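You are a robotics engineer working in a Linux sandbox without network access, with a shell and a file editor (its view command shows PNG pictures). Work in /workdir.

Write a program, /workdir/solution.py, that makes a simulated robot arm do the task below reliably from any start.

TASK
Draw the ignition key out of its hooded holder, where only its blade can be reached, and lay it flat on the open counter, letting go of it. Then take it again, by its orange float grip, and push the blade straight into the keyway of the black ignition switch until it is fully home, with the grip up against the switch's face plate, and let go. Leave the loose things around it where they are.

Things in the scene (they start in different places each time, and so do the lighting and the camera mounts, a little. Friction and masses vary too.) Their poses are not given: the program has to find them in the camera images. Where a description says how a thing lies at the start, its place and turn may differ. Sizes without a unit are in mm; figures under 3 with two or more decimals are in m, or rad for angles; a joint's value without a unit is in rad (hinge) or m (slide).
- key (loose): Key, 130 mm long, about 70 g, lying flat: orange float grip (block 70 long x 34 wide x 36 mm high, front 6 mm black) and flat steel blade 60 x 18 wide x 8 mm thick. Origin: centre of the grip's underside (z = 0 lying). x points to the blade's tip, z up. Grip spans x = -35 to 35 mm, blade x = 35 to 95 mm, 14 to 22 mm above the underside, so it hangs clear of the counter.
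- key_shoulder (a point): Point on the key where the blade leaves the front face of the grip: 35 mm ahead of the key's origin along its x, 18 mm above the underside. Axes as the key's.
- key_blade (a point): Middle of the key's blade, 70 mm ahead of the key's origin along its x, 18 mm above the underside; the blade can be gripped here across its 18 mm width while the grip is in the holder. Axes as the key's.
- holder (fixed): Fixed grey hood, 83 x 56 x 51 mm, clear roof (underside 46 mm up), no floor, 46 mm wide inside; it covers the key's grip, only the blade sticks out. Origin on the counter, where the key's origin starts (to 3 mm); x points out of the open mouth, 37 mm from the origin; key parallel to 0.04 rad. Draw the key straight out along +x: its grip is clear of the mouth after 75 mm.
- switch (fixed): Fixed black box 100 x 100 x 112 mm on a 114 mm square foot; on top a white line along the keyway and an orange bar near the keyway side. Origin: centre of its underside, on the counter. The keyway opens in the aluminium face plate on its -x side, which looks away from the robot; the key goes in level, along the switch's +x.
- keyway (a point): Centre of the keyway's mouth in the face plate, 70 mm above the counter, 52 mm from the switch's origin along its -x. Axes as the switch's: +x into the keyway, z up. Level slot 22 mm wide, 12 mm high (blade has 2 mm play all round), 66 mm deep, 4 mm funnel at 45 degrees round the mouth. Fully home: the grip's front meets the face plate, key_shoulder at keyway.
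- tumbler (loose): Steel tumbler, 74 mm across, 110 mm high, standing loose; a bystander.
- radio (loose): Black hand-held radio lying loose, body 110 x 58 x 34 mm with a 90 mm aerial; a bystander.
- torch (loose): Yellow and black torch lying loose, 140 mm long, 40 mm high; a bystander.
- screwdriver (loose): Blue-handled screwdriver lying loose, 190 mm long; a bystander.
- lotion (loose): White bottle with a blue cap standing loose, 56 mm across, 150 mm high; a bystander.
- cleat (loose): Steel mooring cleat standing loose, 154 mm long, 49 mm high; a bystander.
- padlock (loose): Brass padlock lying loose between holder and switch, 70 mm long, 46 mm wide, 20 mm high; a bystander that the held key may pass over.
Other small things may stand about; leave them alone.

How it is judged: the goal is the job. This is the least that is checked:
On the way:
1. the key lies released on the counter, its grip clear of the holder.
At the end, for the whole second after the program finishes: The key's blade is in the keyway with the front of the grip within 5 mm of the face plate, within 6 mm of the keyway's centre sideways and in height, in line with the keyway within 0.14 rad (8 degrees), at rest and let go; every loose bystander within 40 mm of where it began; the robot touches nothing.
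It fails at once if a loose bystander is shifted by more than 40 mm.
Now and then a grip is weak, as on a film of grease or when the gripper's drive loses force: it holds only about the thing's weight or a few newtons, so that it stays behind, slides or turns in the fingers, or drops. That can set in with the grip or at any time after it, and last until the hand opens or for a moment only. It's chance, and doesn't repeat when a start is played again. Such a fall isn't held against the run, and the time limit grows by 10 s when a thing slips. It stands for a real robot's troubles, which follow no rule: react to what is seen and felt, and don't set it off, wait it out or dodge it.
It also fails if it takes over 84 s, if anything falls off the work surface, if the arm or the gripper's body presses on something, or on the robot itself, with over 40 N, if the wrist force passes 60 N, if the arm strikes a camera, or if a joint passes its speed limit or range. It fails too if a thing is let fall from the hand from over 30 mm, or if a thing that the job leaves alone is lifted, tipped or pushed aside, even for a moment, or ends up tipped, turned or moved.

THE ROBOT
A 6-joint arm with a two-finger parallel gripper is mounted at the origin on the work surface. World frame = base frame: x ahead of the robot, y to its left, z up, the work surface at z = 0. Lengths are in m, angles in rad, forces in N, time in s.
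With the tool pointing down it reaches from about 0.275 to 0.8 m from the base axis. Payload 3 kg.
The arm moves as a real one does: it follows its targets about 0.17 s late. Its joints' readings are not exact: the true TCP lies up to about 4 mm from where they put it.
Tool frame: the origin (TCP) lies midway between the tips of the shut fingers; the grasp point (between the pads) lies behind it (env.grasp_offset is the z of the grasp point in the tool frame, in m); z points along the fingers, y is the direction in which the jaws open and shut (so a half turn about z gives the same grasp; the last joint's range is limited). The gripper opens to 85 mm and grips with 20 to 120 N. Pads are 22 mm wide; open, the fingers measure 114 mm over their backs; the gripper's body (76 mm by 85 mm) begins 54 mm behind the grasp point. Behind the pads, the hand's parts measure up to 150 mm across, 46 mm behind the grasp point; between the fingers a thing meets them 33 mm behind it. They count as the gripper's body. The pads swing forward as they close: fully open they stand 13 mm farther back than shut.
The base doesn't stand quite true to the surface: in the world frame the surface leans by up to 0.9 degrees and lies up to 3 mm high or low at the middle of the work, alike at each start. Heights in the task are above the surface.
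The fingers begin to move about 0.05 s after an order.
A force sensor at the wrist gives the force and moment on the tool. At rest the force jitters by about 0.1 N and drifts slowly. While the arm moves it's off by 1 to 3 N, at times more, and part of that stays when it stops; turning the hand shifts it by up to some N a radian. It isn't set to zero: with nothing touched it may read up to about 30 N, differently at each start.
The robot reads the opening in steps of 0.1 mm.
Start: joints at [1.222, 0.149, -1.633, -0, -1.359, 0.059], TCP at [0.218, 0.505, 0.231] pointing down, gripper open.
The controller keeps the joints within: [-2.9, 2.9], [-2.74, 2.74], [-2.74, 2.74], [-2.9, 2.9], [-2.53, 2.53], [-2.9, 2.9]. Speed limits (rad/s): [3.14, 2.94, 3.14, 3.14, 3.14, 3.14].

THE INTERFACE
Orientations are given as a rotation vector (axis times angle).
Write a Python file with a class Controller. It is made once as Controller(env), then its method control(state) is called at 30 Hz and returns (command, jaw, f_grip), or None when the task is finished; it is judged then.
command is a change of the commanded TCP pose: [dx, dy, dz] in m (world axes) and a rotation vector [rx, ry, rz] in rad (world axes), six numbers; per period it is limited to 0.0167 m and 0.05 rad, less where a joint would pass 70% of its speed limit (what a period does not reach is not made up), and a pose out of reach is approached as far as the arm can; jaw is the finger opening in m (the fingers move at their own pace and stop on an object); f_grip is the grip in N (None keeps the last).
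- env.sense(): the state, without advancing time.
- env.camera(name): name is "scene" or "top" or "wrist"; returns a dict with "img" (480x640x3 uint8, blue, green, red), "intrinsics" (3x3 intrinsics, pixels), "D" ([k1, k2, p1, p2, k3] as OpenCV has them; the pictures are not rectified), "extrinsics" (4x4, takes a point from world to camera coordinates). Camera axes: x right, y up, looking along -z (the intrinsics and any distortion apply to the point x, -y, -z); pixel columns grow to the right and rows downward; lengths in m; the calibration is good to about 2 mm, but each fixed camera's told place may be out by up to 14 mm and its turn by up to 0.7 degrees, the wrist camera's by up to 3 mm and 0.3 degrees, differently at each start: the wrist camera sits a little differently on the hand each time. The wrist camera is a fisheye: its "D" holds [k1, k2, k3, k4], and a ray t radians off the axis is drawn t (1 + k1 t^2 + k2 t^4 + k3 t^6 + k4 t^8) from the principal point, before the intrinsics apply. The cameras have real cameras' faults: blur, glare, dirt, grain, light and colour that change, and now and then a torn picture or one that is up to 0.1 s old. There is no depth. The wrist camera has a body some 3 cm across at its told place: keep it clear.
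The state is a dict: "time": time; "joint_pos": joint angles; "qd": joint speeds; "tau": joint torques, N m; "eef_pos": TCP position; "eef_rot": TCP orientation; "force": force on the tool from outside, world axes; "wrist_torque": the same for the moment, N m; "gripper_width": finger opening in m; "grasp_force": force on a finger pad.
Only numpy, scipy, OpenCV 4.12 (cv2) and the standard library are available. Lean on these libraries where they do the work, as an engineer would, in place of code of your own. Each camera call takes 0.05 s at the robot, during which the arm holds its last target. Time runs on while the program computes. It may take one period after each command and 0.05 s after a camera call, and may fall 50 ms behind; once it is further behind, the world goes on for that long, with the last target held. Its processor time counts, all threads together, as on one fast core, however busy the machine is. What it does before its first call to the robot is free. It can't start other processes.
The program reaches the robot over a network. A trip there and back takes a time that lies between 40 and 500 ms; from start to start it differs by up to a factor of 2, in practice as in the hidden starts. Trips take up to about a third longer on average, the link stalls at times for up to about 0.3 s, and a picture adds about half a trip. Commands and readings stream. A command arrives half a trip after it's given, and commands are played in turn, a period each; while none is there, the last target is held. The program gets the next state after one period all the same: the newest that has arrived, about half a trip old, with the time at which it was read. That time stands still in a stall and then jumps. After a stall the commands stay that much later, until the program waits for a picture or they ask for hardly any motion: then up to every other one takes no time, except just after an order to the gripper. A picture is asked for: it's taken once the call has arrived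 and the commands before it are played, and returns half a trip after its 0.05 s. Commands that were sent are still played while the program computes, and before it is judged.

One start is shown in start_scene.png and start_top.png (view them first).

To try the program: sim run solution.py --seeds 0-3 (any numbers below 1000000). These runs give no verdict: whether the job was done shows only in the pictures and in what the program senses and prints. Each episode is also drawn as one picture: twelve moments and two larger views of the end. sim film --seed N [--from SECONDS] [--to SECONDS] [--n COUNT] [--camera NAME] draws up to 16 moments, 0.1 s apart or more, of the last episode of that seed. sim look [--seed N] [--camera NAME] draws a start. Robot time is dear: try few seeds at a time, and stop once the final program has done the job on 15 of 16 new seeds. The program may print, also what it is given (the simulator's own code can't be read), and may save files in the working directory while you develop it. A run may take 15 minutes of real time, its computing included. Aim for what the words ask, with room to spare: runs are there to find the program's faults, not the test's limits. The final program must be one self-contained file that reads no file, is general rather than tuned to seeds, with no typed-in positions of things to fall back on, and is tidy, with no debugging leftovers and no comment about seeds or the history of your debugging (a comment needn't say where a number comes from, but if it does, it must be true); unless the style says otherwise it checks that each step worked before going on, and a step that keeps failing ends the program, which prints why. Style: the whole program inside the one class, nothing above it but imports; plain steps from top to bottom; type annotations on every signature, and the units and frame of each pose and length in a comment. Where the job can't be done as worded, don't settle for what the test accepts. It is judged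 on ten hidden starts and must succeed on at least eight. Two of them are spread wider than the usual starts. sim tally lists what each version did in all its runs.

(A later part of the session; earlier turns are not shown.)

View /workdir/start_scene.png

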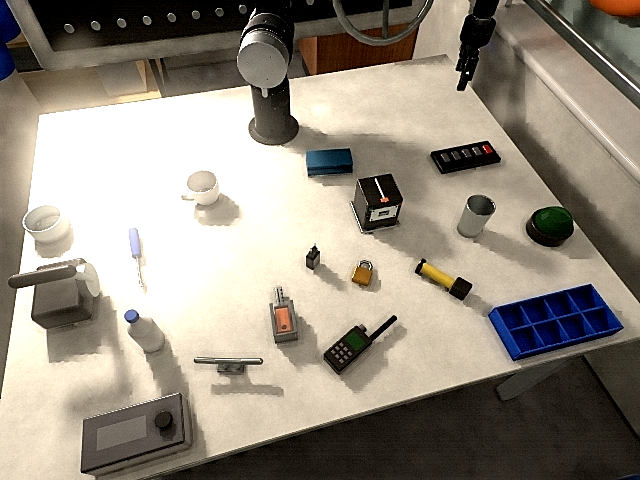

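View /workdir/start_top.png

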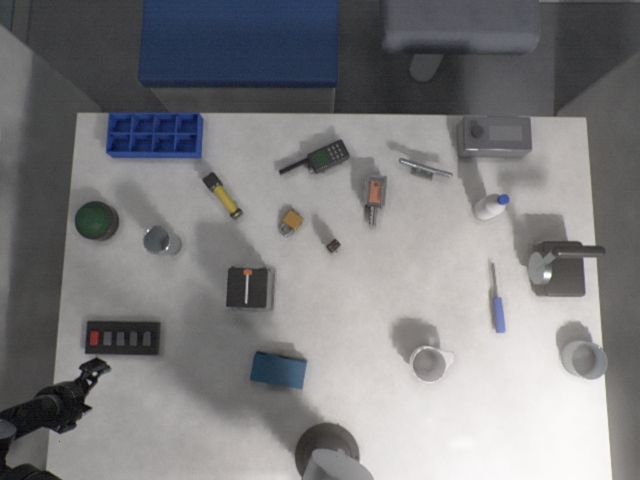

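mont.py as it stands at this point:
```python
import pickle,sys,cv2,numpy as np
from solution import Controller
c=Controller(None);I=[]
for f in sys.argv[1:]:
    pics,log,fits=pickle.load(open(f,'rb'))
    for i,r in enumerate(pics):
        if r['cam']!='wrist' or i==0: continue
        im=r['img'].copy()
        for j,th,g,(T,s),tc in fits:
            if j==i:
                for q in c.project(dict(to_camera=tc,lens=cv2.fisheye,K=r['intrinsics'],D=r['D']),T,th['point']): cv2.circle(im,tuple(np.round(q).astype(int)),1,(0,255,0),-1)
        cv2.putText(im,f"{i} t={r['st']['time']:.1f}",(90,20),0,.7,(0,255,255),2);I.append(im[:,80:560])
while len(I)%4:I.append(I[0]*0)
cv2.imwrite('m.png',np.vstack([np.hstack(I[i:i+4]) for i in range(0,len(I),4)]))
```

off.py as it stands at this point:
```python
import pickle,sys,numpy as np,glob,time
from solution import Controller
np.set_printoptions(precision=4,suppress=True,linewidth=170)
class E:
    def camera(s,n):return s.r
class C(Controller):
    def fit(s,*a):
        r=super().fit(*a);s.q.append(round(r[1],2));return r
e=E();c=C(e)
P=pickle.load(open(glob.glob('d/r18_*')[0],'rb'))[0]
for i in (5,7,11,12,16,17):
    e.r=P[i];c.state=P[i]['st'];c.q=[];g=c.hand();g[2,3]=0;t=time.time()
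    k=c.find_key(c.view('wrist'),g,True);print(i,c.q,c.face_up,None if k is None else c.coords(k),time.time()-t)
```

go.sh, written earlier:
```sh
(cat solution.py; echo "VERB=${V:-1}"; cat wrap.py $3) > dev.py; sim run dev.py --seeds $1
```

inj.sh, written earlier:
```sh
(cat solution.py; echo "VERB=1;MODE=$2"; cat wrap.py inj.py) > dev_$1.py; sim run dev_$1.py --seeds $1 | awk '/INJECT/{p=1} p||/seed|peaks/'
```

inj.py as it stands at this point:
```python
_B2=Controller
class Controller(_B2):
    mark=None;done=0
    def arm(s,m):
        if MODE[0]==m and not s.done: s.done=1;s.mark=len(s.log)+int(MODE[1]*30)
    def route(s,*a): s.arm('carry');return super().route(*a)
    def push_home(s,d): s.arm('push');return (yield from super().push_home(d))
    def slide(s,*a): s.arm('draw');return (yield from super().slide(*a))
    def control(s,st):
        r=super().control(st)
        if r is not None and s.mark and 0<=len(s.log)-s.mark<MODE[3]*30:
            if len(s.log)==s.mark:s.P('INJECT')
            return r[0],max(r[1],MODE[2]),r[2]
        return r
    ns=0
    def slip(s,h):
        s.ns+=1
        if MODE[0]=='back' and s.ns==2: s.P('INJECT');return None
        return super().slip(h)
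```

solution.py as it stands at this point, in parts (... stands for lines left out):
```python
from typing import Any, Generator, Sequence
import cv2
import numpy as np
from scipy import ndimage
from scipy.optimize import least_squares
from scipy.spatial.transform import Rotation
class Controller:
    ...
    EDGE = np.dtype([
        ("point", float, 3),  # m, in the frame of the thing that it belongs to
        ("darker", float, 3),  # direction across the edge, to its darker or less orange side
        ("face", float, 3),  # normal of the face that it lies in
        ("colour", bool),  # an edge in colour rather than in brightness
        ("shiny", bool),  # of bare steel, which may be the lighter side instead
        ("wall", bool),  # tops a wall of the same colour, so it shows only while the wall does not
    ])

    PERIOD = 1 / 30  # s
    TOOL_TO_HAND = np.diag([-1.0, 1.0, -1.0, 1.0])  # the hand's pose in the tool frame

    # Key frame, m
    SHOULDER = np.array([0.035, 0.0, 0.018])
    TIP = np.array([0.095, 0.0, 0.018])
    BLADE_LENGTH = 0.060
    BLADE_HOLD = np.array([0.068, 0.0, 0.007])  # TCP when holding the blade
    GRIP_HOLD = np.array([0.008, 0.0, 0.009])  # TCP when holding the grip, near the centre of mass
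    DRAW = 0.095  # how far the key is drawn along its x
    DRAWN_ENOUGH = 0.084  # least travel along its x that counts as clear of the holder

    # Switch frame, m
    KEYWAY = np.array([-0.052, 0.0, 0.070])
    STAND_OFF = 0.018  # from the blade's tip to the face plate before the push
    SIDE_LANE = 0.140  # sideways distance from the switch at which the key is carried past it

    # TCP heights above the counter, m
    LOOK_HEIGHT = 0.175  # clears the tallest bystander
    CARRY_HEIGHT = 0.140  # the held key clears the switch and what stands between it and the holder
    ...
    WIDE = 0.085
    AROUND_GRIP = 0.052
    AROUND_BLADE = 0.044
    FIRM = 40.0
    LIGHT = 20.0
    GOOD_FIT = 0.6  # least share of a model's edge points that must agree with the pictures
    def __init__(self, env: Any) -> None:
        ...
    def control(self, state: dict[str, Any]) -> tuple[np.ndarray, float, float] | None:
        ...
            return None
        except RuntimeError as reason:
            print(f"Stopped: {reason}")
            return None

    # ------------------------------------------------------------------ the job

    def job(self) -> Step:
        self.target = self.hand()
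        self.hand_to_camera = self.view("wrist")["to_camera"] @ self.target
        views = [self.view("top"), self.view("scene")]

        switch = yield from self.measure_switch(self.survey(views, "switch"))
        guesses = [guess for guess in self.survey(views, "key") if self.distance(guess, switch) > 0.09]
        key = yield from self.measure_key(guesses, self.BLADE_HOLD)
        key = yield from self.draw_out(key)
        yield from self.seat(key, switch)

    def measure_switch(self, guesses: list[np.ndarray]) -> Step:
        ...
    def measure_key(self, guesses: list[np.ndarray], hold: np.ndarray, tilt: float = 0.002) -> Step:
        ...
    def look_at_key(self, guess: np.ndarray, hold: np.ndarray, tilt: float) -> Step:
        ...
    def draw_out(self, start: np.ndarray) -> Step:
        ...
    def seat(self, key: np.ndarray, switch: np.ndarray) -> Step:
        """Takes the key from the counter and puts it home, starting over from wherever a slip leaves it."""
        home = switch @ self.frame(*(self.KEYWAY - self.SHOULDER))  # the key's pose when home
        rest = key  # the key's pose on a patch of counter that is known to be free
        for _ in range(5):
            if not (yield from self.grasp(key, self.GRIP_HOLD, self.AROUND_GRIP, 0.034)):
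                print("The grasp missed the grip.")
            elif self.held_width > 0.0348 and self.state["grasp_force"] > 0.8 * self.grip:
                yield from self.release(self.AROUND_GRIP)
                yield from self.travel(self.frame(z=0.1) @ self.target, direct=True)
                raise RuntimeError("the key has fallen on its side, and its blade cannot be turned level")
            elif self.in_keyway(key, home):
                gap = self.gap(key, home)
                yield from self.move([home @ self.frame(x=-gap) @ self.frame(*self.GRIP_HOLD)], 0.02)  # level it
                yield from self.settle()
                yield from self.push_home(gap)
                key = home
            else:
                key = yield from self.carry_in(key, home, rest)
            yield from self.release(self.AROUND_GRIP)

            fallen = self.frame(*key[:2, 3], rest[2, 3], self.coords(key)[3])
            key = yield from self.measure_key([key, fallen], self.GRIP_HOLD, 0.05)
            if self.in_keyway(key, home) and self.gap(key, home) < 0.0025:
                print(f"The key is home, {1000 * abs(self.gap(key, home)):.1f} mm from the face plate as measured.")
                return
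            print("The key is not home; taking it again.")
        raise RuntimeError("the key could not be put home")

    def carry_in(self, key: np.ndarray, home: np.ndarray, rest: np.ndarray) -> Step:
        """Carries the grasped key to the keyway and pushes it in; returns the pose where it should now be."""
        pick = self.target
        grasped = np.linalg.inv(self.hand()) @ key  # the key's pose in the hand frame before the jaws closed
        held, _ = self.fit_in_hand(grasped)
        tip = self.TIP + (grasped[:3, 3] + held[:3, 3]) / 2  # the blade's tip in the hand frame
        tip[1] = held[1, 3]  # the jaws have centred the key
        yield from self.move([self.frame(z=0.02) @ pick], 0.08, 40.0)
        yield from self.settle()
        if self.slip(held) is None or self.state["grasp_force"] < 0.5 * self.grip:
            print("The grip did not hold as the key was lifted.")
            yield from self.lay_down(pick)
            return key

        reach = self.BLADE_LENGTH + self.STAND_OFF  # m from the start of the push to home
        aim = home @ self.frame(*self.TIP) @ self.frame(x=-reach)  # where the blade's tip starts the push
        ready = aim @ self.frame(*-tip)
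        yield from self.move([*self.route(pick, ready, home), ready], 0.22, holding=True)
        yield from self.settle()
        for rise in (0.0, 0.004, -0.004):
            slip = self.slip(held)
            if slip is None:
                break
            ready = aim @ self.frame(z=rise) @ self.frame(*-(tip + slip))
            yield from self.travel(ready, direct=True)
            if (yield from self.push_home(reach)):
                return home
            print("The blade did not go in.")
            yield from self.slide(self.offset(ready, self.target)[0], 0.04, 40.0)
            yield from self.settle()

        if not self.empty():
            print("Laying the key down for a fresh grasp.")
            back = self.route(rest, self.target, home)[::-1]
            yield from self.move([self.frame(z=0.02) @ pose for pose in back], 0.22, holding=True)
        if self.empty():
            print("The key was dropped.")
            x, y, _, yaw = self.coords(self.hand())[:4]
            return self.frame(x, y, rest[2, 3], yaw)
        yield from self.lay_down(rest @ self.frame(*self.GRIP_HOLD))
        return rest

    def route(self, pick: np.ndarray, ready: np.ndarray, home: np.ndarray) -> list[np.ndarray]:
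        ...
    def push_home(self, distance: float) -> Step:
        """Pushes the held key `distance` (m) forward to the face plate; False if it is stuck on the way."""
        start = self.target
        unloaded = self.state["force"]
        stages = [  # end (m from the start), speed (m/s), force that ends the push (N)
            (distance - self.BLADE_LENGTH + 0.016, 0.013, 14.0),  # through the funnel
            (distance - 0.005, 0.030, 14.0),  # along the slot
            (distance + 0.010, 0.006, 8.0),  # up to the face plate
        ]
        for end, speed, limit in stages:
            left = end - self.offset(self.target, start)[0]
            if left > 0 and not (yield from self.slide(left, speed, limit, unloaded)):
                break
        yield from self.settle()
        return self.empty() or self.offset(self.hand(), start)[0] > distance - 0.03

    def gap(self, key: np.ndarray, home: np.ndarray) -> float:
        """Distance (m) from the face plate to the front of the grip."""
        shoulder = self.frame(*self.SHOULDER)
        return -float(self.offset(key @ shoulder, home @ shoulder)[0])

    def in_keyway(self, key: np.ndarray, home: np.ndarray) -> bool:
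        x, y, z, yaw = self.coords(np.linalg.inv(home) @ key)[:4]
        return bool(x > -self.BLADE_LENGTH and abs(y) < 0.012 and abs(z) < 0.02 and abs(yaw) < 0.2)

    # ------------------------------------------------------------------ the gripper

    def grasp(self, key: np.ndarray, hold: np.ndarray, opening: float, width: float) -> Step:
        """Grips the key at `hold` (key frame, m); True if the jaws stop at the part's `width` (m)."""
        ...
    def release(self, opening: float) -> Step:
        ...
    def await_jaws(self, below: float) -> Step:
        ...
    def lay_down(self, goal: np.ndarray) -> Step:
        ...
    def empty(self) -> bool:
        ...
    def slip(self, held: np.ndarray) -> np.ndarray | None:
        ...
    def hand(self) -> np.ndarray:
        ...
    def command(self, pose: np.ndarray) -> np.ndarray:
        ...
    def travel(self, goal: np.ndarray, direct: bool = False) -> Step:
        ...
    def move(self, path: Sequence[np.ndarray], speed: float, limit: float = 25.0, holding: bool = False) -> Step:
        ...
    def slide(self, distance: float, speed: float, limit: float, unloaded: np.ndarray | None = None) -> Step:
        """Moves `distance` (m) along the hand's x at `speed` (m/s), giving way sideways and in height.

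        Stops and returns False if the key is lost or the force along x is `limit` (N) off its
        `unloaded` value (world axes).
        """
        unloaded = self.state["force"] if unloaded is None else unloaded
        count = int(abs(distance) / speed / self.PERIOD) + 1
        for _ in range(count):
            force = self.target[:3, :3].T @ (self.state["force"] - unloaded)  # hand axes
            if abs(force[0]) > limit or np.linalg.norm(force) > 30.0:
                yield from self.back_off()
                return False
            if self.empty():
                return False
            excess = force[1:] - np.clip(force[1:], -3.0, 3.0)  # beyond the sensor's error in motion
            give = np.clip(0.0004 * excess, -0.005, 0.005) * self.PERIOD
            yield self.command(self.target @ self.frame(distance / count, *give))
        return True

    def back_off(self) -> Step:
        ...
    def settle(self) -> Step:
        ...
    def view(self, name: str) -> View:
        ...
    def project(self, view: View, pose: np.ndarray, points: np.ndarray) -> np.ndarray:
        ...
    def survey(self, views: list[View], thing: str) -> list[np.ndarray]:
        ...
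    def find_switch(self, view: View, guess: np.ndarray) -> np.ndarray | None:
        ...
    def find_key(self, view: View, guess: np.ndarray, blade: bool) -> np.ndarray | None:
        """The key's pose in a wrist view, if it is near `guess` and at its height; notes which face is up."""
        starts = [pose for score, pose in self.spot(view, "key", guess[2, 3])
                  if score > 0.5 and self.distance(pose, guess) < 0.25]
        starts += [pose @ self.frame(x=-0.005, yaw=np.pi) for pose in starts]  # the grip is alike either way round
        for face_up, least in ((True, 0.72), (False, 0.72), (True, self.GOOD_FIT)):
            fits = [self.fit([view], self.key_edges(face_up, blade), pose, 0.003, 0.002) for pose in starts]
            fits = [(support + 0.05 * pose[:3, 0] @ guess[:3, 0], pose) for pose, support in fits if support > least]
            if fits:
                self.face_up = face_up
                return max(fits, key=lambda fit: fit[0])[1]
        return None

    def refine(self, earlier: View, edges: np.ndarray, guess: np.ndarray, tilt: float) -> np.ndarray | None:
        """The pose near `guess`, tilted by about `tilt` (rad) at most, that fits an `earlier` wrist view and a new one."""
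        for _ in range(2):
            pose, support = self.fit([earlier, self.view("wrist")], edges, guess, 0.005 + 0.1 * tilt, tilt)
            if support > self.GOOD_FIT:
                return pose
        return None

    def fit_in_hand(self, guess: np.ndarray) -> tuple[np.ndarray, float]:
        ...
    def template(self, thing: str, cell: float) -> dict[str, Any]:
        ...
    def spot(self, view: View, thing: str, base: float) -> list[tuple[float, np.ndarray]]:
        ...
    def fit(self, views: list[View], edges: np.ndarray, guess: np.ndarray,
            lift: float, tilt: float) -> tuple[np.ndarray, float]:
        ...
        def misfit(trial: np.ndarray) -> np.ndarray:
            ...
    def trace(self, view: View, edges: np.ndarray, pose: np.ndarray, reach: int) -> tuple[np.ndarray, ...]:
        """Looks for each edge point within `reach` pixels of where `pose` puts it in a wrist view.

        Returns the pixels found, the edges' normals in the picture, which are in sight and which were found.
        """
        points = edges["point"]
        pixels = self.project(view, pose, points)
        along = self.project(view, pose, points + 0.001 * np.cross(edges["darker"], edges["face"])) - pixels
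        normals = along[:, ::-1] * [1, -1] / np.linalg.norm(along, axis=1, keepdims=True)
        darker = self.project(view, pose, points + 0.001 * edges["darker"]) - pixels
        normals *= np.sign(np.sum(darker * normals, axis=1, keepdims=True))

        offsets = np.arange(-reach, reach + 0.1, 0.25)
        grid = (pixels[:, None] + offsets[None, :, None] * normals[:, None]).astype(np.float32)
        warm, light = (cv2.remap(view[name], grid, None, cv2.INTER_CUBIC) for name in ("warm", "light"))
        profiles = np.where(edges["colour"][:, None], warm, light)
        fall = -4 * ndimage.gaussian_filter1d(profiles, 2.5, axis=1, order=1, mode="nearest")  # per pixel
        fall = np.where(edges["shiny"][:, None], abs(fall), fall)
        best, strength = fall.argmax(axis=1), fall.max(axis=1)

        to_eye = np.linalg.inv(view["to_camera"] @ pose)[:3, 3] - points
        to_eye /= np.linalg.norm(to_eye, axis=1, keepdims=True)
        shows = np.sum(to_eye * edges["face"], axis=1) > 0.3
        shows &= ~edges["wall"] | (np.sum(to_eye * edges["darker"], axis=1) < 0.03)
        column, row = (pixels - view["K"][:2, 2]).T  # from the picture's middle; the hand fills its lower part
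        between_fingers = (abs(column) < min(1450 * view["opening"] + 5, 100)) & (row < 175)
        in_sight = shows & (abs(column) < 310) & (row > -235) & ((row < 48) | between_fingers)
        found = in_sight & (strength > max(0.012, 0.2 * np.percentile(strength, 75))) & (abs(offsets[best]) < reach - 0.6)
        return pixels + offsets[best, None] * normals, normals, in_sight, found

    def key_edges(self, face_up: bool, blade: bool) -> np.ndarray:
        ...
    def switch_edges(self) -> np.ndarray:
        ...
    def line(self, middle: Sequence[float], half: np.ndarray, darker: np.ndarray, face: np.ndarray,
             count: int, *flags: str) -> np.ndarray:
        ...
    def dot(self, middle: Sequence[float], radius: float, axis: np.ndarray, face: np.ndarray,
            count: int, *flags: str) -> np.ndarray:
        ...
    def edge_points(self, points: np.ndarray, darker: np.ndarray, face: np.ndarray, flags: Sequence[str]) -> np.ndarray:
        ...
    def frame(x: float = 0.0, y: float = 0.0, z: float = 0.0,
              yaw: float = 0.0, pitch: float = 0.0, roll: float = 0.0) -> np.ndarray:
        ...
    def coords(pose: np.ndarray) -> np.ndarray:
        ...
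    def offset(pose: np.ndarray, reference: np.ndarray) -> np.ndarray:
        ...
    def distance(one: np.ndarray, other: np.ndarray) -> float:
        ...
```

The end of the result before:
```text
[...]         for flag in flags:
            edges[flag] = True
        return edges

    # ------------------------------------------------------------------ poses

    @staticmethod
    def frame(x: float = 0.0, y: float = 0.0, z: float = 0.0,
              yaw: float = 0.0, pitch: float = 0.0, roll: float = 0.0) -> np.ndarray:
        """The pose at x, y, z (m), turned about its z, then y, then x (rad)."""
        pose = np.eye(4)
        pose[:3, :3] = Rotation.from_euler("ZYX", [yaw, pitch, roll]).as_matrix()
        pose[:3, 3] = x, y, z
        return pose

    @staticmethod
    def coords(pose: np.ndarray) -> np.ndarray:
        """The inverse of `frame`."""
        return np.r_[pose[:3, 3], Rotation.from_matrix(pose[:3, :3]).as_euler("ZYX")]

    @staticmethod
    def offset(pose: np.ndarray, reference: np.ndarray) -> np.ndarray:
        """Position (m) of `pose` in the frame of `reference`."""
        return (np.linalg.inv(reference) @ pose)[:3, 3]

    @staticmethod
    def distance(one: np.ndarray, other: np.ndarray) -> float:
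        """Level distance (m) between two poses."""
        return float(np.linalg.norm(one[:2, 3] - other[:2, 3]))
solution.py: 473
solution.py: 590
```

```bash
cd /workdir; python3 - <<'E'
s=open('solution.py').read()
def rep(a,b,n=1):
    global s
    assert s.count(a)==n,(a,s.count(a))
    s=s.replace(a,b)
rep('''            print("The blade did not go in.")
            yield from self.slide(self.offset(ready, self.target)[0], 0.04, 40.0)
            yield from self.settle()
''','')
rep('''        return self.empty() or self.offset(self.hand(), start)[0] > distance - 0.03
''','''        if self.empty() or self.offset(self.hand(), start)[0] > distance - 0.03:
            return True
        print("The blade did not go in; backing out.")
        yield from self.slide(self.offset(start, self.target)[0], 0.04, 45.0, unloaded)
        yield from self.settle()
        return False
''')
rep("to the face plate; False if it is stuck on the way.","to the face plate; backs out and returns False if stuck.")
rep("np.linalg.norm(force) > 30.0","np.linalg.norm(force[1:]) > 30.0")
rep('''"""The pose near `guess`, tilted by about `tilt` (rad) at most, that fits an `earlier` wrist view and a new one."""''','''"""The pose that fits an `earlier` wrist view and a new one, within about `tilt` (rad) of `guess`."""''')
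rep('''        found = in_sight & (strength > max(0.012, 0.2 * np.percentile(strength, 75))) & (abs(offsets[best]) < reach - 0.6)
''','''        distinct = strength > max(0.012, 0.2 * np.percentile(strength, 75))
        found = in_sight & distinct & (abs(offsets[best]) < reach - 0.6)
''')
rep('''    def job(self) -> Step:
''','''    def job(self) -> Step:
        """The whole task, step by step."""
''')
rep('''home: np.ndarray) -> bool:
        x, y''','''home: np.ndarray) -> bool:
        """Whether any of the blade is in the keyway, given the key's pose and its `home` pose."""
        x, y''')
rep('''            elif self.held_width > 0.0348 and self.state["grasp_force"] > 0.8 * self.grip:
''','''            elif self.held_width > 0.0348 and self.state["grasp_force"] > 0.8 * self.grip:  # m: height, not width
''')
rep("        for rise in (0.0, 0.004, -0.004):\n","        for rise in (0.0, 0.004, -0.004):  # m; height is what the pictures tell least well\n")
rep("    # Key frame, m\n","    # Points in the key frame and lengths along its x, m\n")
rep("    # Switch frame, m\n","    # A point in the switch frame and lengths along its axes, m\n")
open('solution.py','w').write(s)
s=open('inj.py').read()
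s=s.replace("s.arm('push');return","""
        s.arm('push')
        if MODE[0]=='short' and not s.done: s.done=1;s.P('INJECT');d-=.03
        if MODE[0]=='miss' and not s.done:
            s.done=1;s.P('INJECT');yield from s.travel(s.target@s.frame(z=.012),True)
        return""").replace("d): \n","d):\n")
open('inj.py','w').write(s)
E
awk 'length>120{print FILENAME": "FNR}' solution.py; sh inj.sh 20 "('short',0,0,0)"; sh inj.sh 21 "('miss',0,0,0)"
```

```text
seed 20: ran (66.17 s, 2.13 s of it while the program computed)
  peaks (forces smoothed over 0.04 s; joint_speed as a share of its limit): {'wrist_N': 21.93, 'joint_speed': 0.2}
     32.4 INJECT
     37.0 push True past home mm [ 9.1 -0.3  0.5] Fmax [0.2 0.4 0.3] [-0.7 -0.6 -1.2] end [-0.4 -0.5 -0.3]
     39.2 find True [0.74, 0.59] [0.5521 0.1782 0.0407 3.0126]
     41.1 fit 58 2 [ 0.5485  0.1778  0.0372  3.0107 -0.1181  0.0154] 0.9
     41.1 key-home [-25.6   1.  -12.9] [ 0.009 -0.118  0.015]
    The key is not home; taking it again.
     44.3 WEAK 8.4 0.0339
     44.5 grasp True 0.0341 3.5
     44.5 key-home [-25.6   1.  -12.9] [ 0.009 -0.118  0.015]
     49.4 push True past home mm [9.2 0.1 0.5] Fmax [0.3 0.8 1.1] [-0.9 -1.   0. ] end [-0.6  0.2  0.7]
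     51.5 find True [0.71, 0.47, 0.69, 0.64, 0.71, 0.47] [0.5546 0.178  0.0403 2.992 ]
     53.5 fit 58 2 [ 0.5505  0.1776  0.036   3.0054 -0.1251  0.0195] 0.88
     53.5 key-home [-27.5   0.9 -14.1] [ 0.004 -0.125  0.019]
    The key is not home; taking it again.
     56.5 grasp True 0.0334 45.0
     56.5 key-home [-27.5   0.9 -14.1] [ 0.004 -0.125  0.019]
     60.4 push True past home mm [-0.4 -0.7  1.5] Fmax [0.6 1.3 2.7] [-11.7  -0.5  -1.3] end [-11.7   1.3   1.3]
     62.4 find True [0.9, 0.72] [0.5257 0.1826 0.0471 3.0191]
     64.3 fit 58 2 [ 0.5236  0.1818  0.0443  3.0168 -0.0766  0.0237] 0.92
     64.3 key-home [-0.4  0.5 -5.8] [ 0.015 -0.077  0.023]
    The key is home, 1.9 mm from the face plate as measured.
    d/r26_8050_8079.pk
seed 20 drawn, picture: /workdir/pics/film_27_20.png
1 run
seed 21: ran (55.34 s, 2.12 s of it while the program computed)
  peaks (forces smoothed over 0.04 s; joint_speed as a share of its limit): {'wrist_N': 25.62, 'joint_speed': 0.19}
     32.1 INJECT
    The blade did not go in; backing out.
     37.0 push False past home mm [-77.5  -1.3   1.8] Fmax [0.7 1.8 0.8] [-25.8  -0.9  -2.2] end [-0.1 -0.1 -0.1]
     37.0 fit 58 1 [-0.0082  0.0004 -0.0083 -0.0029  0.0065 -0.0037] 0.91
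    The blade did not go in; backing out.
     42.4 push False past home mm [-77.7  -0.9   1.9] Fmax [0.7 2.9 0.7] [-26.   -0.9  -5.9] end [ 0.2 -0.4  0.3]
     42.4 fit 58 1 [-0.0084  0.0009 -0.0086  0.006   0.0147  0.0036] 0.96
     49.5 push True past home mm [ 0.1 -0.7  3.2] Fmax [0.6 0.5 7.6] [-13.8  -0.7  -1.3] end [-13.8   0.2  -1.2]
     51.5 find True [0.88, 0.72] [ 0.5483  0.3046  0.0472 -3.0399]
     53.6 fit 58 2 [ 0.5467  0.3042  0.0442 -3.0413 -0.0653  0.0036] 0.88
     53.6 key-home [-0.6 -0.  -5.6] [ 0.002 -0.066  0.003]
    The key is home, 1.9 mm from the face plate as measured.
    d/r27_9668_4659.pk
seed 21 drawn, picture: /workdir/pics/film_28_21.png
1 run
```

```bash
cd /workdir; python3 - <<'E'
s=open('solution.py').read()
def rep(a,b,n=1):
    global s
    assert s.count(a)==n,(a,s.count(a))
    s=s.replace(a,b)
rep('''to the front of the grip."""
        shoulder = self.frame(*self.SHOULDER)
        return -float(self.offset(key @ shoulder, home @ shoulder)[0])''','''to the grip's lower front edge, on which a released key leans."""
        edge = self.frame(x=self.SHOULDER[0])
        return -float(self.offset(key @ edge, home @ edge)[0])''')
rep("< 0.0025:","< 0.002:")
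open('solution.py','w').write(s)
E
sim run solution.py --seeds 100-107
```

```text
seed 100: ran (43.42 s, 1.49 s of it while the program computed)
  peaks (forces smoothed over 0.04 s; joint_speed as a share of its limit): {'wrist_N': 19.03, 'joint_speed': 0.23}
  printed:
    The key is home, 0.0 mm from the face plate as measured.
seed 101: ran (39.77 s, 1.64 s of it while the program computed)
  peaks (forces smoothed over 0.04 s; joint_speed as a share of its limit): {'wrist_N': 16.99, 'joint_speed': 0.22}
  printed:
    The key is home, 0.4 mm from the face plate as measured.
seed 102: ran (39.33 s, 1.9 s of it while the program computed)
  peaks (forces smoothed over 0.04 s; joint_speed as a share of its limit): {'wrist_N': 14.06, 'joint_speed': 0.21}
  printed:
    The key is home, 0.5 mm from the face plate as measured.
seed 103: ran (42.27 s, 1.86 s of it while the program computed)
  peaks (forces smoothed over 0.04 s; joint_speed as a share of its limit): {'wrist_N': 14.97, 'joint_speed': 0.18}
  printed:
    The key is home, 0.3 mm from the face plate as measured.
seed 104: ran (42.45 s, 1.75 s of it while the program computed)
  peaks (forces smoothed over 0.04 s; joint_speed as a share of its limit): {'wrist_N': 14.7, 'joint_speed': 0.18}
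  printed:
    The key is home, 0.3 mm from the face plate as measured.
seed 105: ran (52.85 s, 2.7 s of it while the program computed)
  peaks (forces smoothed over 0.04 s; joint_speed as a share of its limit): {'wrist_N': 16.15, 'joint_speed': 0.25}
  printed:
    The key is home, 1.2 mm from the face plate as measured.
seed 106: ran (44.3 s, 1.75 s of it while the program computed)
  peaks (forces smoothed over 0.04 s; joint_speed as a share of its limit): {'wrist_N': 19.55, 'joint_speed': 0.22}
  printed:
    The key is home, 0.3 mm from the face plate as measured.
seed 107: ran (49.23 s, 1.43 s of it while the program computed)
  peaks (forces smoothed over 0.04 s; joint_speed as a share of its limit): {'wrist_N': 16.33, 'joint_speed': 0.22}
  printed:
    The grip did not hold as the key was lifted.
    The key is not home; taking it again.
    The key is home, 0.5 mm from the face plate as measured.
seed 100 drawn, picture: /workdir/pics/film_36_100.png
seed 101 drawn, picture: /workdir/pics/film_36_101.png
seed 102 drawn, picture: /workdir/pics/film_36_102.png
seed 103 drawn, picture: /workdir/pics/film_36_103.png
seed 104 drawn, picture: /workdir/pics/film_36_104.png
seed 105 drawn, picture: /workdir/pics/film_36_105.png
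seed 106 drawn, picture: /workdir/pics/film_36_106.png
seed 107 drawn, picture: /workdir/pics/film_36_107.png
8 run
```

View /workdir/pics/film_36_105.png

```bash
cd /workdir; V=1 sh go.sh 105; python3 mont.py $(ls -t d/r*.pk | head -1)
```

View /workdir/m.png

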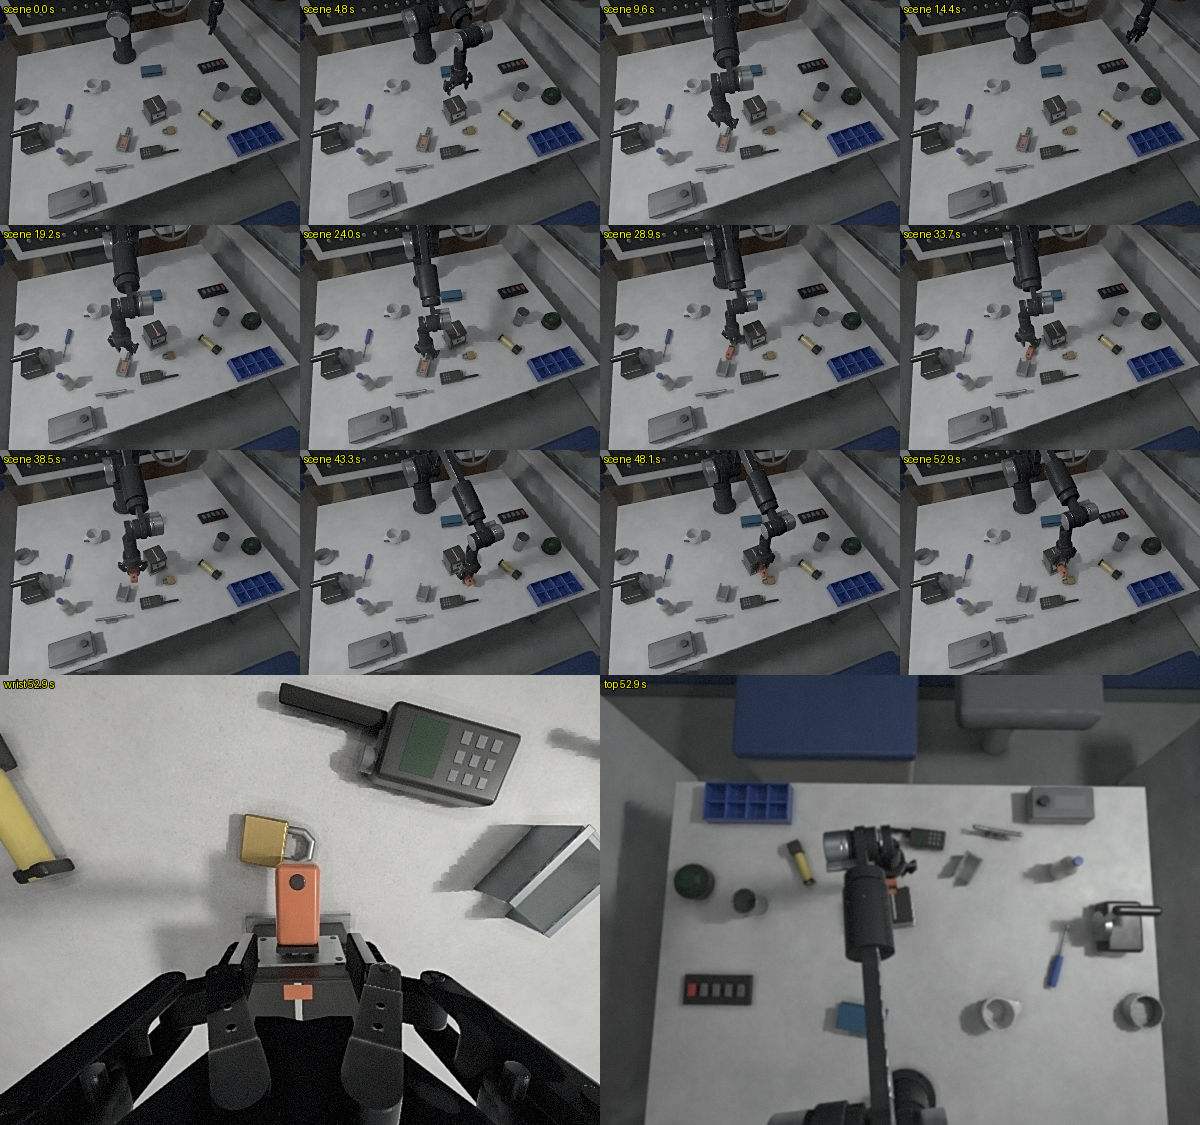

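```text
seed 105: ran (27.23 s, 2.97 s of it while the program computed)
  peaks (forces smoothed over 0.04 s; joint_speed as a share of its limit): {'wrist_N': 1.62, 'joint_speed': 0.22}
  printed:
      4.0 fit 105 1 [ 0.5471  0.0418 -0.0003 -2.9986  0.      0.    ] 1.0
      6.0 fit 105 2 [ 0.547   0.0415 -0.0007 -3.0074  0.0001  0.0011] 1.0
      8.8 find True [0.59, 0.0, 0.41, 0.0, 0.63, 0.0, 0.68, 0.0, 0.59, 0.0, 0.41, 0.0] None
     13.5 find True [] None
     18.7 find True [0.58, 0.0, 0.43, 0.0, 0.7, 0.0, 0.58, 0.0, 0.58, 0.0, 0.43, 0.0] None
     19.9 find True [0.59, 0.41, 0.63, 0.6, 0.59, 0.41] None
     24.4 find True [] None
    Stopped: the key was not found
    d/r28_21946_3127.pk
seed 105 drawn, picture: /workdir/pics/film_37_105.png
1 run
```

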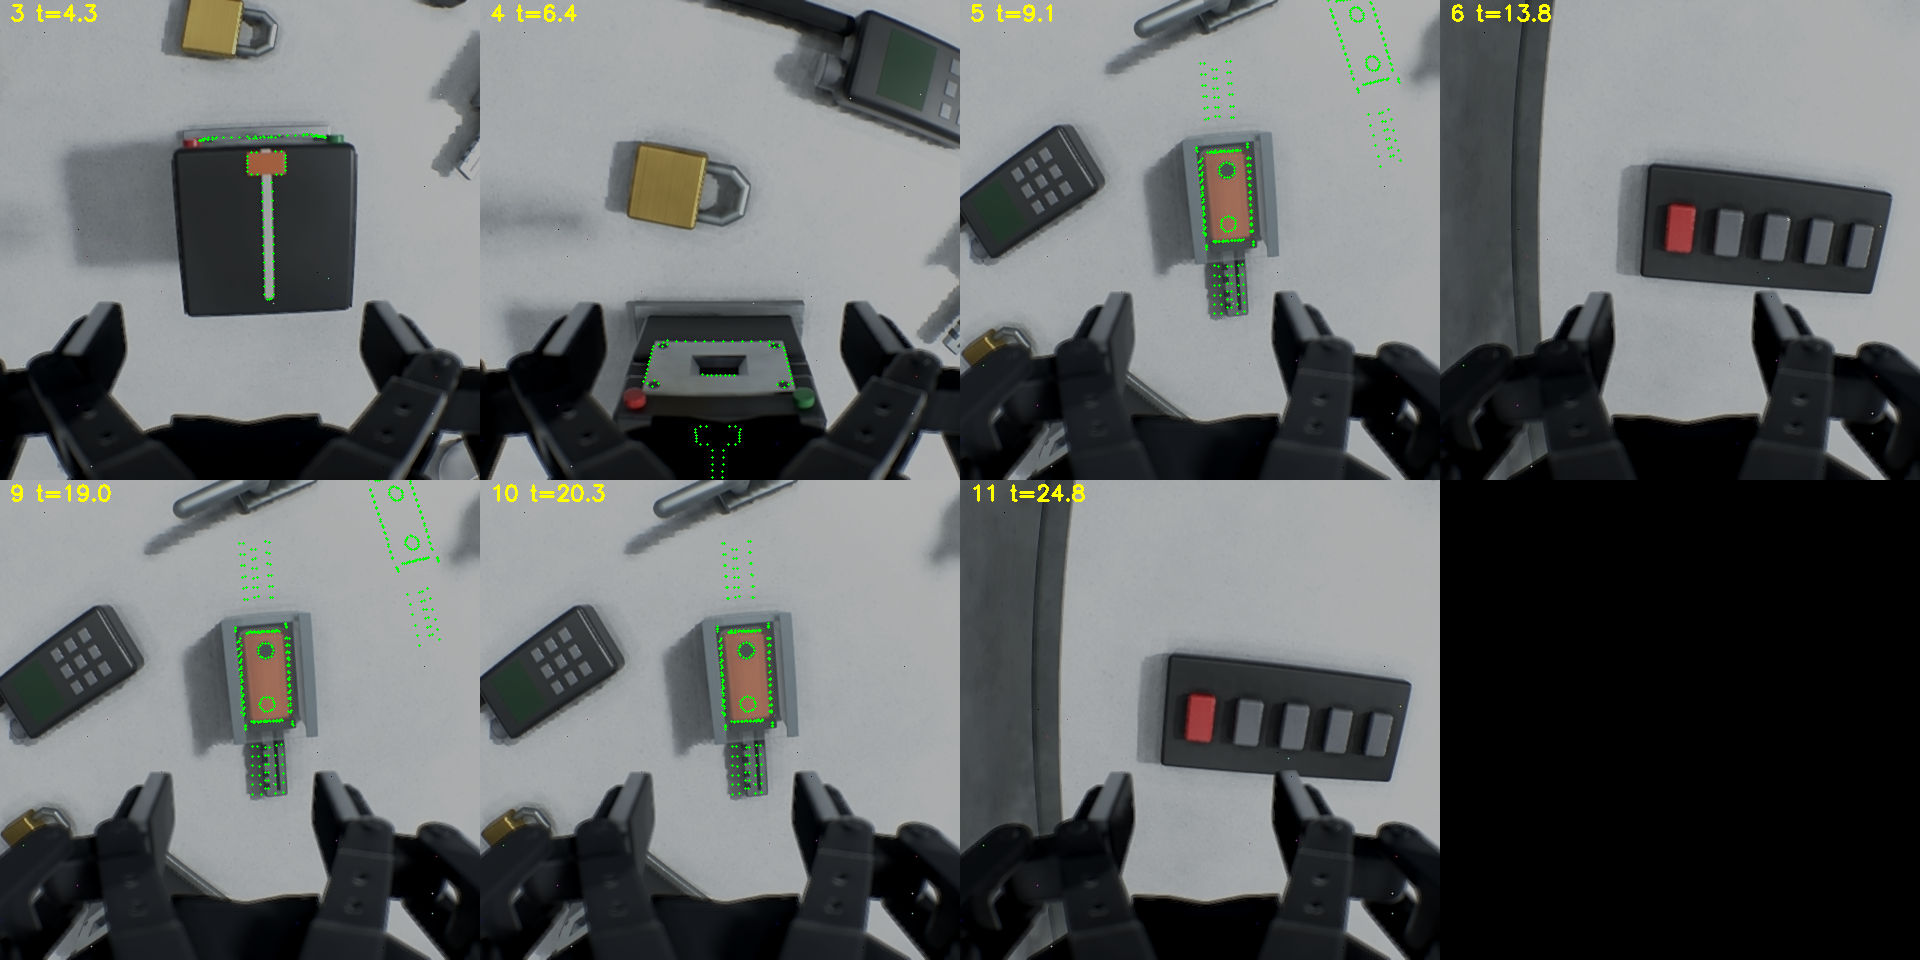

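```bash
cd /workdir; cp solution.py old.py; python3 - <<'E'
s=open('solution.py').read()
a='''        starts += [pose @ self.frame(x=-0.005, yaw=np.pi) for pose in starts]  # the grip is alike either way round
'''
assert a in s
s=s.replace(a,a+'''        # The blade has several parallel edges, and a fit that starts a little askew settles on the wrong ones.
        starts = [pose @ self.frame(yaw=turn) for pose in starts for turn in ((-0.07, 0.0, 0.07) if blade else (0.0,))]
''')
s=s.replace("if score > 0.5 and self.distance(pose, guess) < 0.25]","if score > 0.55 and self.distance(pose, guess) < 0.25]")
open('solution.py','w').write(s)
E
cat > off.py <<'E'
import pickle,sys,numpy as np,glob,time
from solution import Controller
from multiprocessing import Pool
import cv2;cv2.setNumThreads(1)
np.set_printoptions(precision=3,suppress=True,linewidth=170)
class E:
    def camera(s,n):return s.r
class C(Controller):
    def fit(s,*a):
        r=super().fit(*a);s.q.append(round(r[1],2));return r
def job(f):
    e=E();c=C(e);P=pickle.load(open(f,'rb'))[0];o=[]
    for i in ((5,9,10) if 'r28' in f else (5,7)):
        if i>=len(P):continue
        e.r=P[i];c.state=P[i]['st'];c.q=[];g=c.hand();g[2,3]=0;t=time.time();v=c.view('wrist')
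        sc=sorted([round(m[0],2) for m in c.spot(v,'key',0)])[::-1][:2]
        k=c.find_key(v,g,True);q=c.q;dt=time.time()-t;c.q=[];r=None
        if k is not None and 'r28' not in f and i+1<len(P): e.r=P[i+1];c.state=e.r['st'];r=c.refine(v,c.key_edges(c.face_up,True),k,.002)
        o.append(f"{f[2:6]} {i} {sc} {q} {c.face_up} {None if k is None else c.coords(k)[2:4]} {c.q} {None if r is None else c.coords(r)[2:4]} {dt:.2f}")
    return o
for o in Pool(4).map(job,sorted(glob.glob('d/r*.pk'))):print('\n'.join(o))
E
OMP_NUM_THREADS=1 python3 off.py
```

```text
r10_ 5 [0.87] [0.7, 0.97, 0.97, 0.5, 0.51, 0.51] True [-0.002  2.167] [0.88] [-0.004  2.166] 0.29
r10_ 7 [0.86, 0.39] [0.56, 0.96, 0.96, 0.52, 0.53, 0.53] True [0.001 2.163] [0.94] [-0.002  2.163] 0.45
r11_ 5 [0.86, 0.34] [0.99, 0.97, 0.97, 0.51, 0.51, 0.51] True [-0.     1.874] [0.93] [-0.001  1.874] 0.62
r11_ 7 [0.86, 0.34] [0.93, 0.91, 0.91, 0.51, 0.51, 0.51] True [-0.     1.874] [0.93] [-0.003  1.875] 0.62
r12_ 5 [0.85, 0.34] [0.64, 0.93, 0.93, 0.43, 0.45, 0.44] True [-0.     2.444] [0.85] [0.    2.444] 0.38
r12_ 7 [0.91, 0.26] [0.67, 0.9, 0.9, 0.51, 0.51, 0.51] True [0.    2.443] [0.89] [-0.002  2.442] 0.36
r13_ 5 [0.86, 0.45] [0.68, 0.96, 0.96, 0.51, 0.5, 0.5] True [-0.002  2.572] [0.89] [-0.001  2.571] 0.62
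r13_ 7 [0.88, 0.42] [0.59, 0.98, 0.98, 0.53, 0.53, 0.54] True [0.001 2.566] [0.97] [-0.001  2.564] 0.63
r14_ 5 [0.87, 0.45] [0.68, 0.97, 0.97, 0.46, 0.48, 0.48] True [-0.001  2.032] [0.86] [-0.002  2.034] 0.64
r14_ 7 [0.91, 0.39] [0.89, 0.91, 0.9, 0.44, 0.51, 0.51] True [-0.001  2.008] [0.92] [-0.003  2.005] 0.62
r15_ 5 [0.83, 0.54] [0.88, 0.86, 0.86, 0.43, 0.44, 0.49] True [-0.002  2.423] [0.86] [0.    2.425] 0.62
r15_ 7 [0.86, 0.45] [0.9, 0.9, 0.9, 0.51, 0.51, 0.51] True [-0.001  2.424] [0.93] [-0.002  2.425] 0.62
r16_ 5 [0.87] [0.66, 0.95, 0.95, 0.46, 0.49, 0.48] True [-0.001  2.369] [0.83] [-0.003  2.373] 0.29
r16_ 7 [0.86] [0.54, 0.96, 0.96, 0.44, 0.51, 0.5] True [-0.002  2.368] [0.96] [-0.004  2.367] 0.28
r17_ 5 [0.83, 0.6] [0.53, 0.9, 0.89, 0.08, 0.21, 0.15, 0.46, 0.46, 0.5, 0.38, 0.38, 0.29] True [0.001 2.365] [0.88] [0.003 2.369] 0.68
r17_ 7 [0.82, 0.64] [0.56, 0.82, 0.82, 0.27, 0.29, 0.23, 0.53, 0.53, 0.53, 0.23, 0.24, 0.27] True [0.002 2.341] [0.83] [-0.     2.341] 0.67
r18_ 5 [0.87, 0.34] [0.64, 0.97, 0.97, 0.5, 0.49, 0.49] True [0.001 2.262] [0.94] [0.001 2.262] 0.53
r18_ 7 [0.87, 0.36] [0.54, 0.91, 0.9, 0.52, 0.53, 0.53] True [0.001 2.273] [0.95] [-0.001  2.273] 0.55
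r19_ 5 [0.82, 0.38] [0.92, 0.92, 0.92, 0.54, 0.54, 0.55] True [ 0.001 -3.033] [0.85] [ 0.001 -3.032] 0.63
r19_ 7 [0.86, 0.4] [0.89, 0.91, 0.9, 0.54, 0.54, 0.54] True [ 0.002 -3.033] [0.89] [ 0.001 -3.034] 0.64
r20_ 5 [0.83, 0.57] [0.62, 0.91, 0.92, 0.3, 0.36, 0.52, 0.51, 0.51, 0.51, 0.33, 0.38, 0.39] True [0.002 2.421] [0.9] [0.003 2.418] 0.75
r20_ 7 [0.85, 0.51] [0.57, 0.93, 0.93, 0.52, 0.52, 0.52] True [0.001 2.367] [0.88] [0.    2.367] 0.63
r21_ 5 [0.85, 0.44] [0.59, 0.92, 0.9, 0.52, 0.44, 0.44] True [0.    2.673] [0.86] [0.002 2.677] 0.64
r21_ 7 [0.72, 0.42] [0.42, 0.76, 0.78, 0.55, 0.55, 0.55] True [0.003 2.656] [0.79] [0.003 2.656] 0.53
r22_ 5 [0.87, 0.34] [0.61, 0.97, 0.95, 0.49, 0.49, 0.49] True [0.001 2.261] [0.94] [0.002 2.264] 0.53
r22_ 7 [0.87, 0.37] [0.55, 0.68, 0.9, 0.52, 0.53, 0.53] True [0.    2.272] [0.96] [-0.     2.272] 0.53
r23_ 5 [0.88, 0.58] [0.95, 0.94, 0.95, 0.0, 0.0, 0.0, 0.57, 0.56, 0.57, 0.0, 0.0, 0.0] True [-0.001  2.427] [0.91] [0.001 2.428] 0.70
r23_ 7 [0.92, 0.41] [0.89, 0.88, 0.89, 0.47, 0.53, 0.53] True [0.002 2.417] [0.92] [-0.001  2.414] 0.63
r24_ 5 [0.87, 0.32] [0.64, 0.95, 0.95, 0.48, 0.51, 0.51] True [-0.002  1.712] [0.89] [-0.     1.712] 0.35
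r24_ 7 [0.86, 0.37] [0.55, 0.85, 0.87, 0.44, 0.44, 0.46] True [0.001 1.705] [0.91] [-0.001  1.702] 0.53
r25_ 5 [0.88, 0.35] [0.68, 0.89, 0.89, 0.38, 0.48, 0.43] True [-0.002  2.275] [0.84] [-0.002  2.277] 0.46
r25_ 7 [0.89, 0.33] [0.6, 0.96, 0.96, 0.39, 0.64, 0.61] True [0.002 2.272] [0.97] [-0.002  2.268] 0.45
r26_ 5 [0.87] [0.95, 0.94, 0.74, 0.51, 0.43, 0.43] True [-0.001  2.177] [0.9] [0.    2.175] 0.27
r26_ 7 [0.89, 0.55] [0.54, 0.74, 0.83, 0.54, 0.51, 0.52] True [0.001 2.172] [0.85] [-0.003  2.166] 0.36
r27_ 5 [0.87, 0.41] [0.57, 0.97, 0.97, 0.5, 0.51, 0.51] True [0.001 2.514] [0.94] [0.002 2.517] 0.63
r27_ 7 [0.87, 0.45] [0.93, 0.93, 0.91, 0.59, 0.59, 0.59] True [0.001 2.515] [0.96] [-0.002  2.513] 0.63
r28_ 5 [0.88, 0.5] [0.61, 0.59, 0.78, 0.39, 0.41, 0.5] True [-0.001  2.615] [] None 0.54
r28_ 9 [0.88, 0.5] [0.66, 0.58, 0.82, 0.4, 0.43, 0.49] True [-0.001  2.615] [] None 0.53
r28_ 10 [0.88, 0.5] [0.66, 0.59, 0.78, 0.39, 0.41, 0.46] True [-0.001  2.612] [] None 0.52
r4_7 5 [0.79, 0.6] [0.54, 0.54, 0.52, 0.26, 0.22, 0.31, 0.16, 0.16, 0.1, 0.97, 0.97, 0.97, 0.23, 0.16, 0.18, 0.24, 0.26, 0.26] True [0.001 3.046] [] None 0.71
r5_7 5 [0.88] [0.59, 0.89, 0.89, 0.44, 0.39, 0.45] True [-0.003  2.16 ] [0.84] [-0.003  2.16 ] 0.27
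r5_7 7 [0.88, 0.46] [0.68, 0.94, 0.94, 0.6, 0.6, 0.6] True [0.    2.133] [0.96] [-0.003  2.129] 0.35
r6_1 5 [0.87, 0.42] [0.64, 0.97, 0.97, 0.54, 0.54, 0.54] True [-0.     2.249] [0.87] [-0.     2.248] 0.61
r6_1 7 [0.87, 0.54] [0.51, 0.94, 0.94, 0.53, 0.53, 0.5] True [0.002 2.231] [0.94] [0.    2.231] 0.63
r7_1 5 [0.88] [0.59, 0.85, 0.82, 0.39, 0.38, 0.39] True [-0.003  2.162] [0.83] [-0.003  2.161] 0.28
r7_1 7 [0.89] [0.59, 0.96, 0.95, 0.6, 0.55, 0.64] True [0.    2.164] [0.96] [-0.003  2.159] 0.26
r8_1 5 [0.8, 0.6] [0.91, 0.94, 0.9, 0.21, 0.24, 0.34, 0.21, 0.2, 0.21, 0.54, 0.52, 0.52, 0.29, 0.28, 0.2, 0.33, 0.29, 0.26] True [0.    3.046] [0.94] [-0.001  3.046] 0.70
r8_1 7 [0.85] [0.89, 0.9, 0.89, 0.52, 0.52, 0.52] True [0.001 3.021] [0.92] [-0.002  3.016] 0.25
r9_1 5 [0.84, 0.44] [0.54, 0.95, 0.97, 0.44, 0.5, 0.5] True [0.    2.671] [0.9] [0.001 2.667] 0.35
r9_1 7 [0.86, 0.51] [0.66, 0.98, 0.98, 0.53, 0.52, 0.51] True [0.   2.65] [0.97] [-0.001  2.65 ] 0.60
```

```bash
cd /workdir; cat > a.py <<'E'
import pickle,numpy as np,glob,cv2
from solution import Controller
np.set_printoptions(precision=3,suppress=True,linewidth=170)
class E:
    def camera(s,n):return s.r
e=E();c=Controller(e)
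for f,i in (('r28',5),('r28',10),('r26',5),('r22',7),('r26',7)):
    e.r=pickle.load(open(glob.glob(f'd/{f}_*')[0],'rb'))[0][i];c.state=e.r['st'];v=c.view('wrist');T=max(c.spot(v,'key',0),key=lambda m:m[0])[1]
    print(f,c.coords(T)[3],[(round(s,2),round(float(c.coords(p)[3]),3)) for p,s in (c.fit([v],c.key_edges(True,True),T@c.frame(yaw=t),.003,.002) for t in np.arange(-.1,.21,.035))])
E
python3 a.py
```

```text
r28 2.5132741228718345 [(0.61, 2.485), (0.61, 2.486), (0.61, 2.49), (0.61, 2.555), (0.78, 2.615), (0.78, 2.615), (0.78, 2.615), (0.78, 2.616), (0.78, 2.616)]
r28 2.5132741228718345 [(0.64, 2.484), (0.64, 2.49), (0.59, 2.495), (0.65, 2.551), (0.78, 2.612), (0.78, 2.613), (0.8, 2.613), (0.78, 2.613), (0.78, 2.613)]
r26 2.199114857512855 [(0.95, 2.177), (0.94, 2.178), (0.94, 2.178), (0.94, 2.179), (0.94, 2.179), (0.71, 2.239), (0.73, 2.241), (0.71, 2.242), (0.61, 2.279)]
r22 2.199114857512855 [(0.51, 2.144), (0.55, 2.169), (0.56, 2.177), (0.9, 2.272), (0.9, 2.272), (0.91, 2.272), (0.91, 2.273), (0.91, 2.273), (0.9, 2.273)]
r26 2.0943951023931953 [(0.52, 2.068), (0.54, 2.08), (0.52, 2.095), (0.84, 2.171), (0.84, 2.171), (0.84, 2.172), (0.84, 2.172), (0.85, 2.173), (0.84, 2.173)]
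```

```bash
cd /workdir; sed -i 's/((-0.07, 0.0, 0.07) if blade/((-0.08, 0.0, 0.08) if blade/' solution.py; awk 'length>120{print FILENAME": "FNR}' solution.py; sim run solution.py --seeds 105 | grep -v drawn; sim run solution.py --seeds 200-207
```

```text
seed 105: ran (41.39 s, 1.64 s of it while the program computed)
  peaks (forces smoothed over 0.04 s; joint_speed as a share of its limit): {'wrist_N': 14.03, 'joint_speed': 0.24}
  printed:
    The key is home, 1.4 mm from the face plate as measured.
1 run
seed 200: ran (40.16 s, 1.54 s of it while the program computed)
  peaks (forces smoothed over 0.04 s; joint_speed as a share of its limit): {'wrist_N': 14.98, 'joint_speed': 0.22}
  printed:
    The key is home, 0.4 mm from the face plate as measured.
seed 201: ran (39.11 s, 1.72 s of it while the program computed)
  peaks (forces smoothed over 0.04 s; joint_speed as a share of its limit): {'wrist_N': 16.72, 'joint_speed': 0.21}
  printed:
    The key is home, 0.1 mm from the face plate as measured.
seed 202: ran (41.55 s, 2.0 s of it while the program computed)
  peaks (forces smoothed over 0.04 s; joint_speed as a share of its limit): {'wrist_N': 15.04, 'joint_speed': 0.21}
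  printed:
    The key is home, 0.0 mm from the face plate as measured.
seed 203: ran (41.08 s, 2.01 s of it while the program computed)
  peaks (forces smoothed over 0.04 s; joint_speed as a share of its limit): {'wrist_N': 16.18, 'joint_speed': 0.2}
  printed:
    The key is home, 1.4 mm from the face plate as measured.
seed 204: ran (39.75 s, 1.57 s of it while the program computed)
  peaks (forces smoothed over 0.04 s; joint_speed as a share of its limit): {'wrist_N': 14.09, 'joint_speed': 0.19}
  printed:
    The key is home, 0.3 mm from the face plate as measured.
seed 205: ran (44.67 s, 1.96 s of it while the program computed)
  peaks (forces smoothed over 0.04 s; joint_speed as a share of its limit): {'wrist_N': 18.39, 'joint_speed': 0.2}
  printed:
    The key is home, 0.4 mm from the face plate as measured.
seed 206: ran (40.11 s, 1.67 s of it while the program computed)
  peaks (forces smoothed over 0.04 s; joint_speed as a share of its limit): {'wrist_N': 13.99, 'joint_speed': 0.2}
  printed:
    The key is home, 1.3 mm from the face plate as measured.
seed 207: ran (53.19 s, 2.26 s of it while the program computed)
  peaks (forces smoothed over 0.04 s; joint_speed as a share of its limit): {'wrist_N': 15.23, 'joint_speed': 0.2}
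  printed:
    The grip did not hold as the key was lifted.
    The key is not home; taking it again.
    The key is home, 0.6 mm from the face plate as measured.
seed 200 drawn, picture: /workdir/pics/film_46_200.png
seed 201 drawn, picture: /workdir/pics/film_46_201.png
seed 202 drawn, picture: /workdir/pics/film_46_202.png
seed 203 drawn, picture: /workdir/pics/film_46_203.png
seed 204 drawn, picture: /workdir/pics/film_46_204.png
seed 205 drawn, picture: /workdir/pics/film_46_205.png
seed 206 drawn, picture: /workdir/pics/film_46_206.png
seed 207 drawn, picture: /workdir/pics/film_46_207.png
8 run
```

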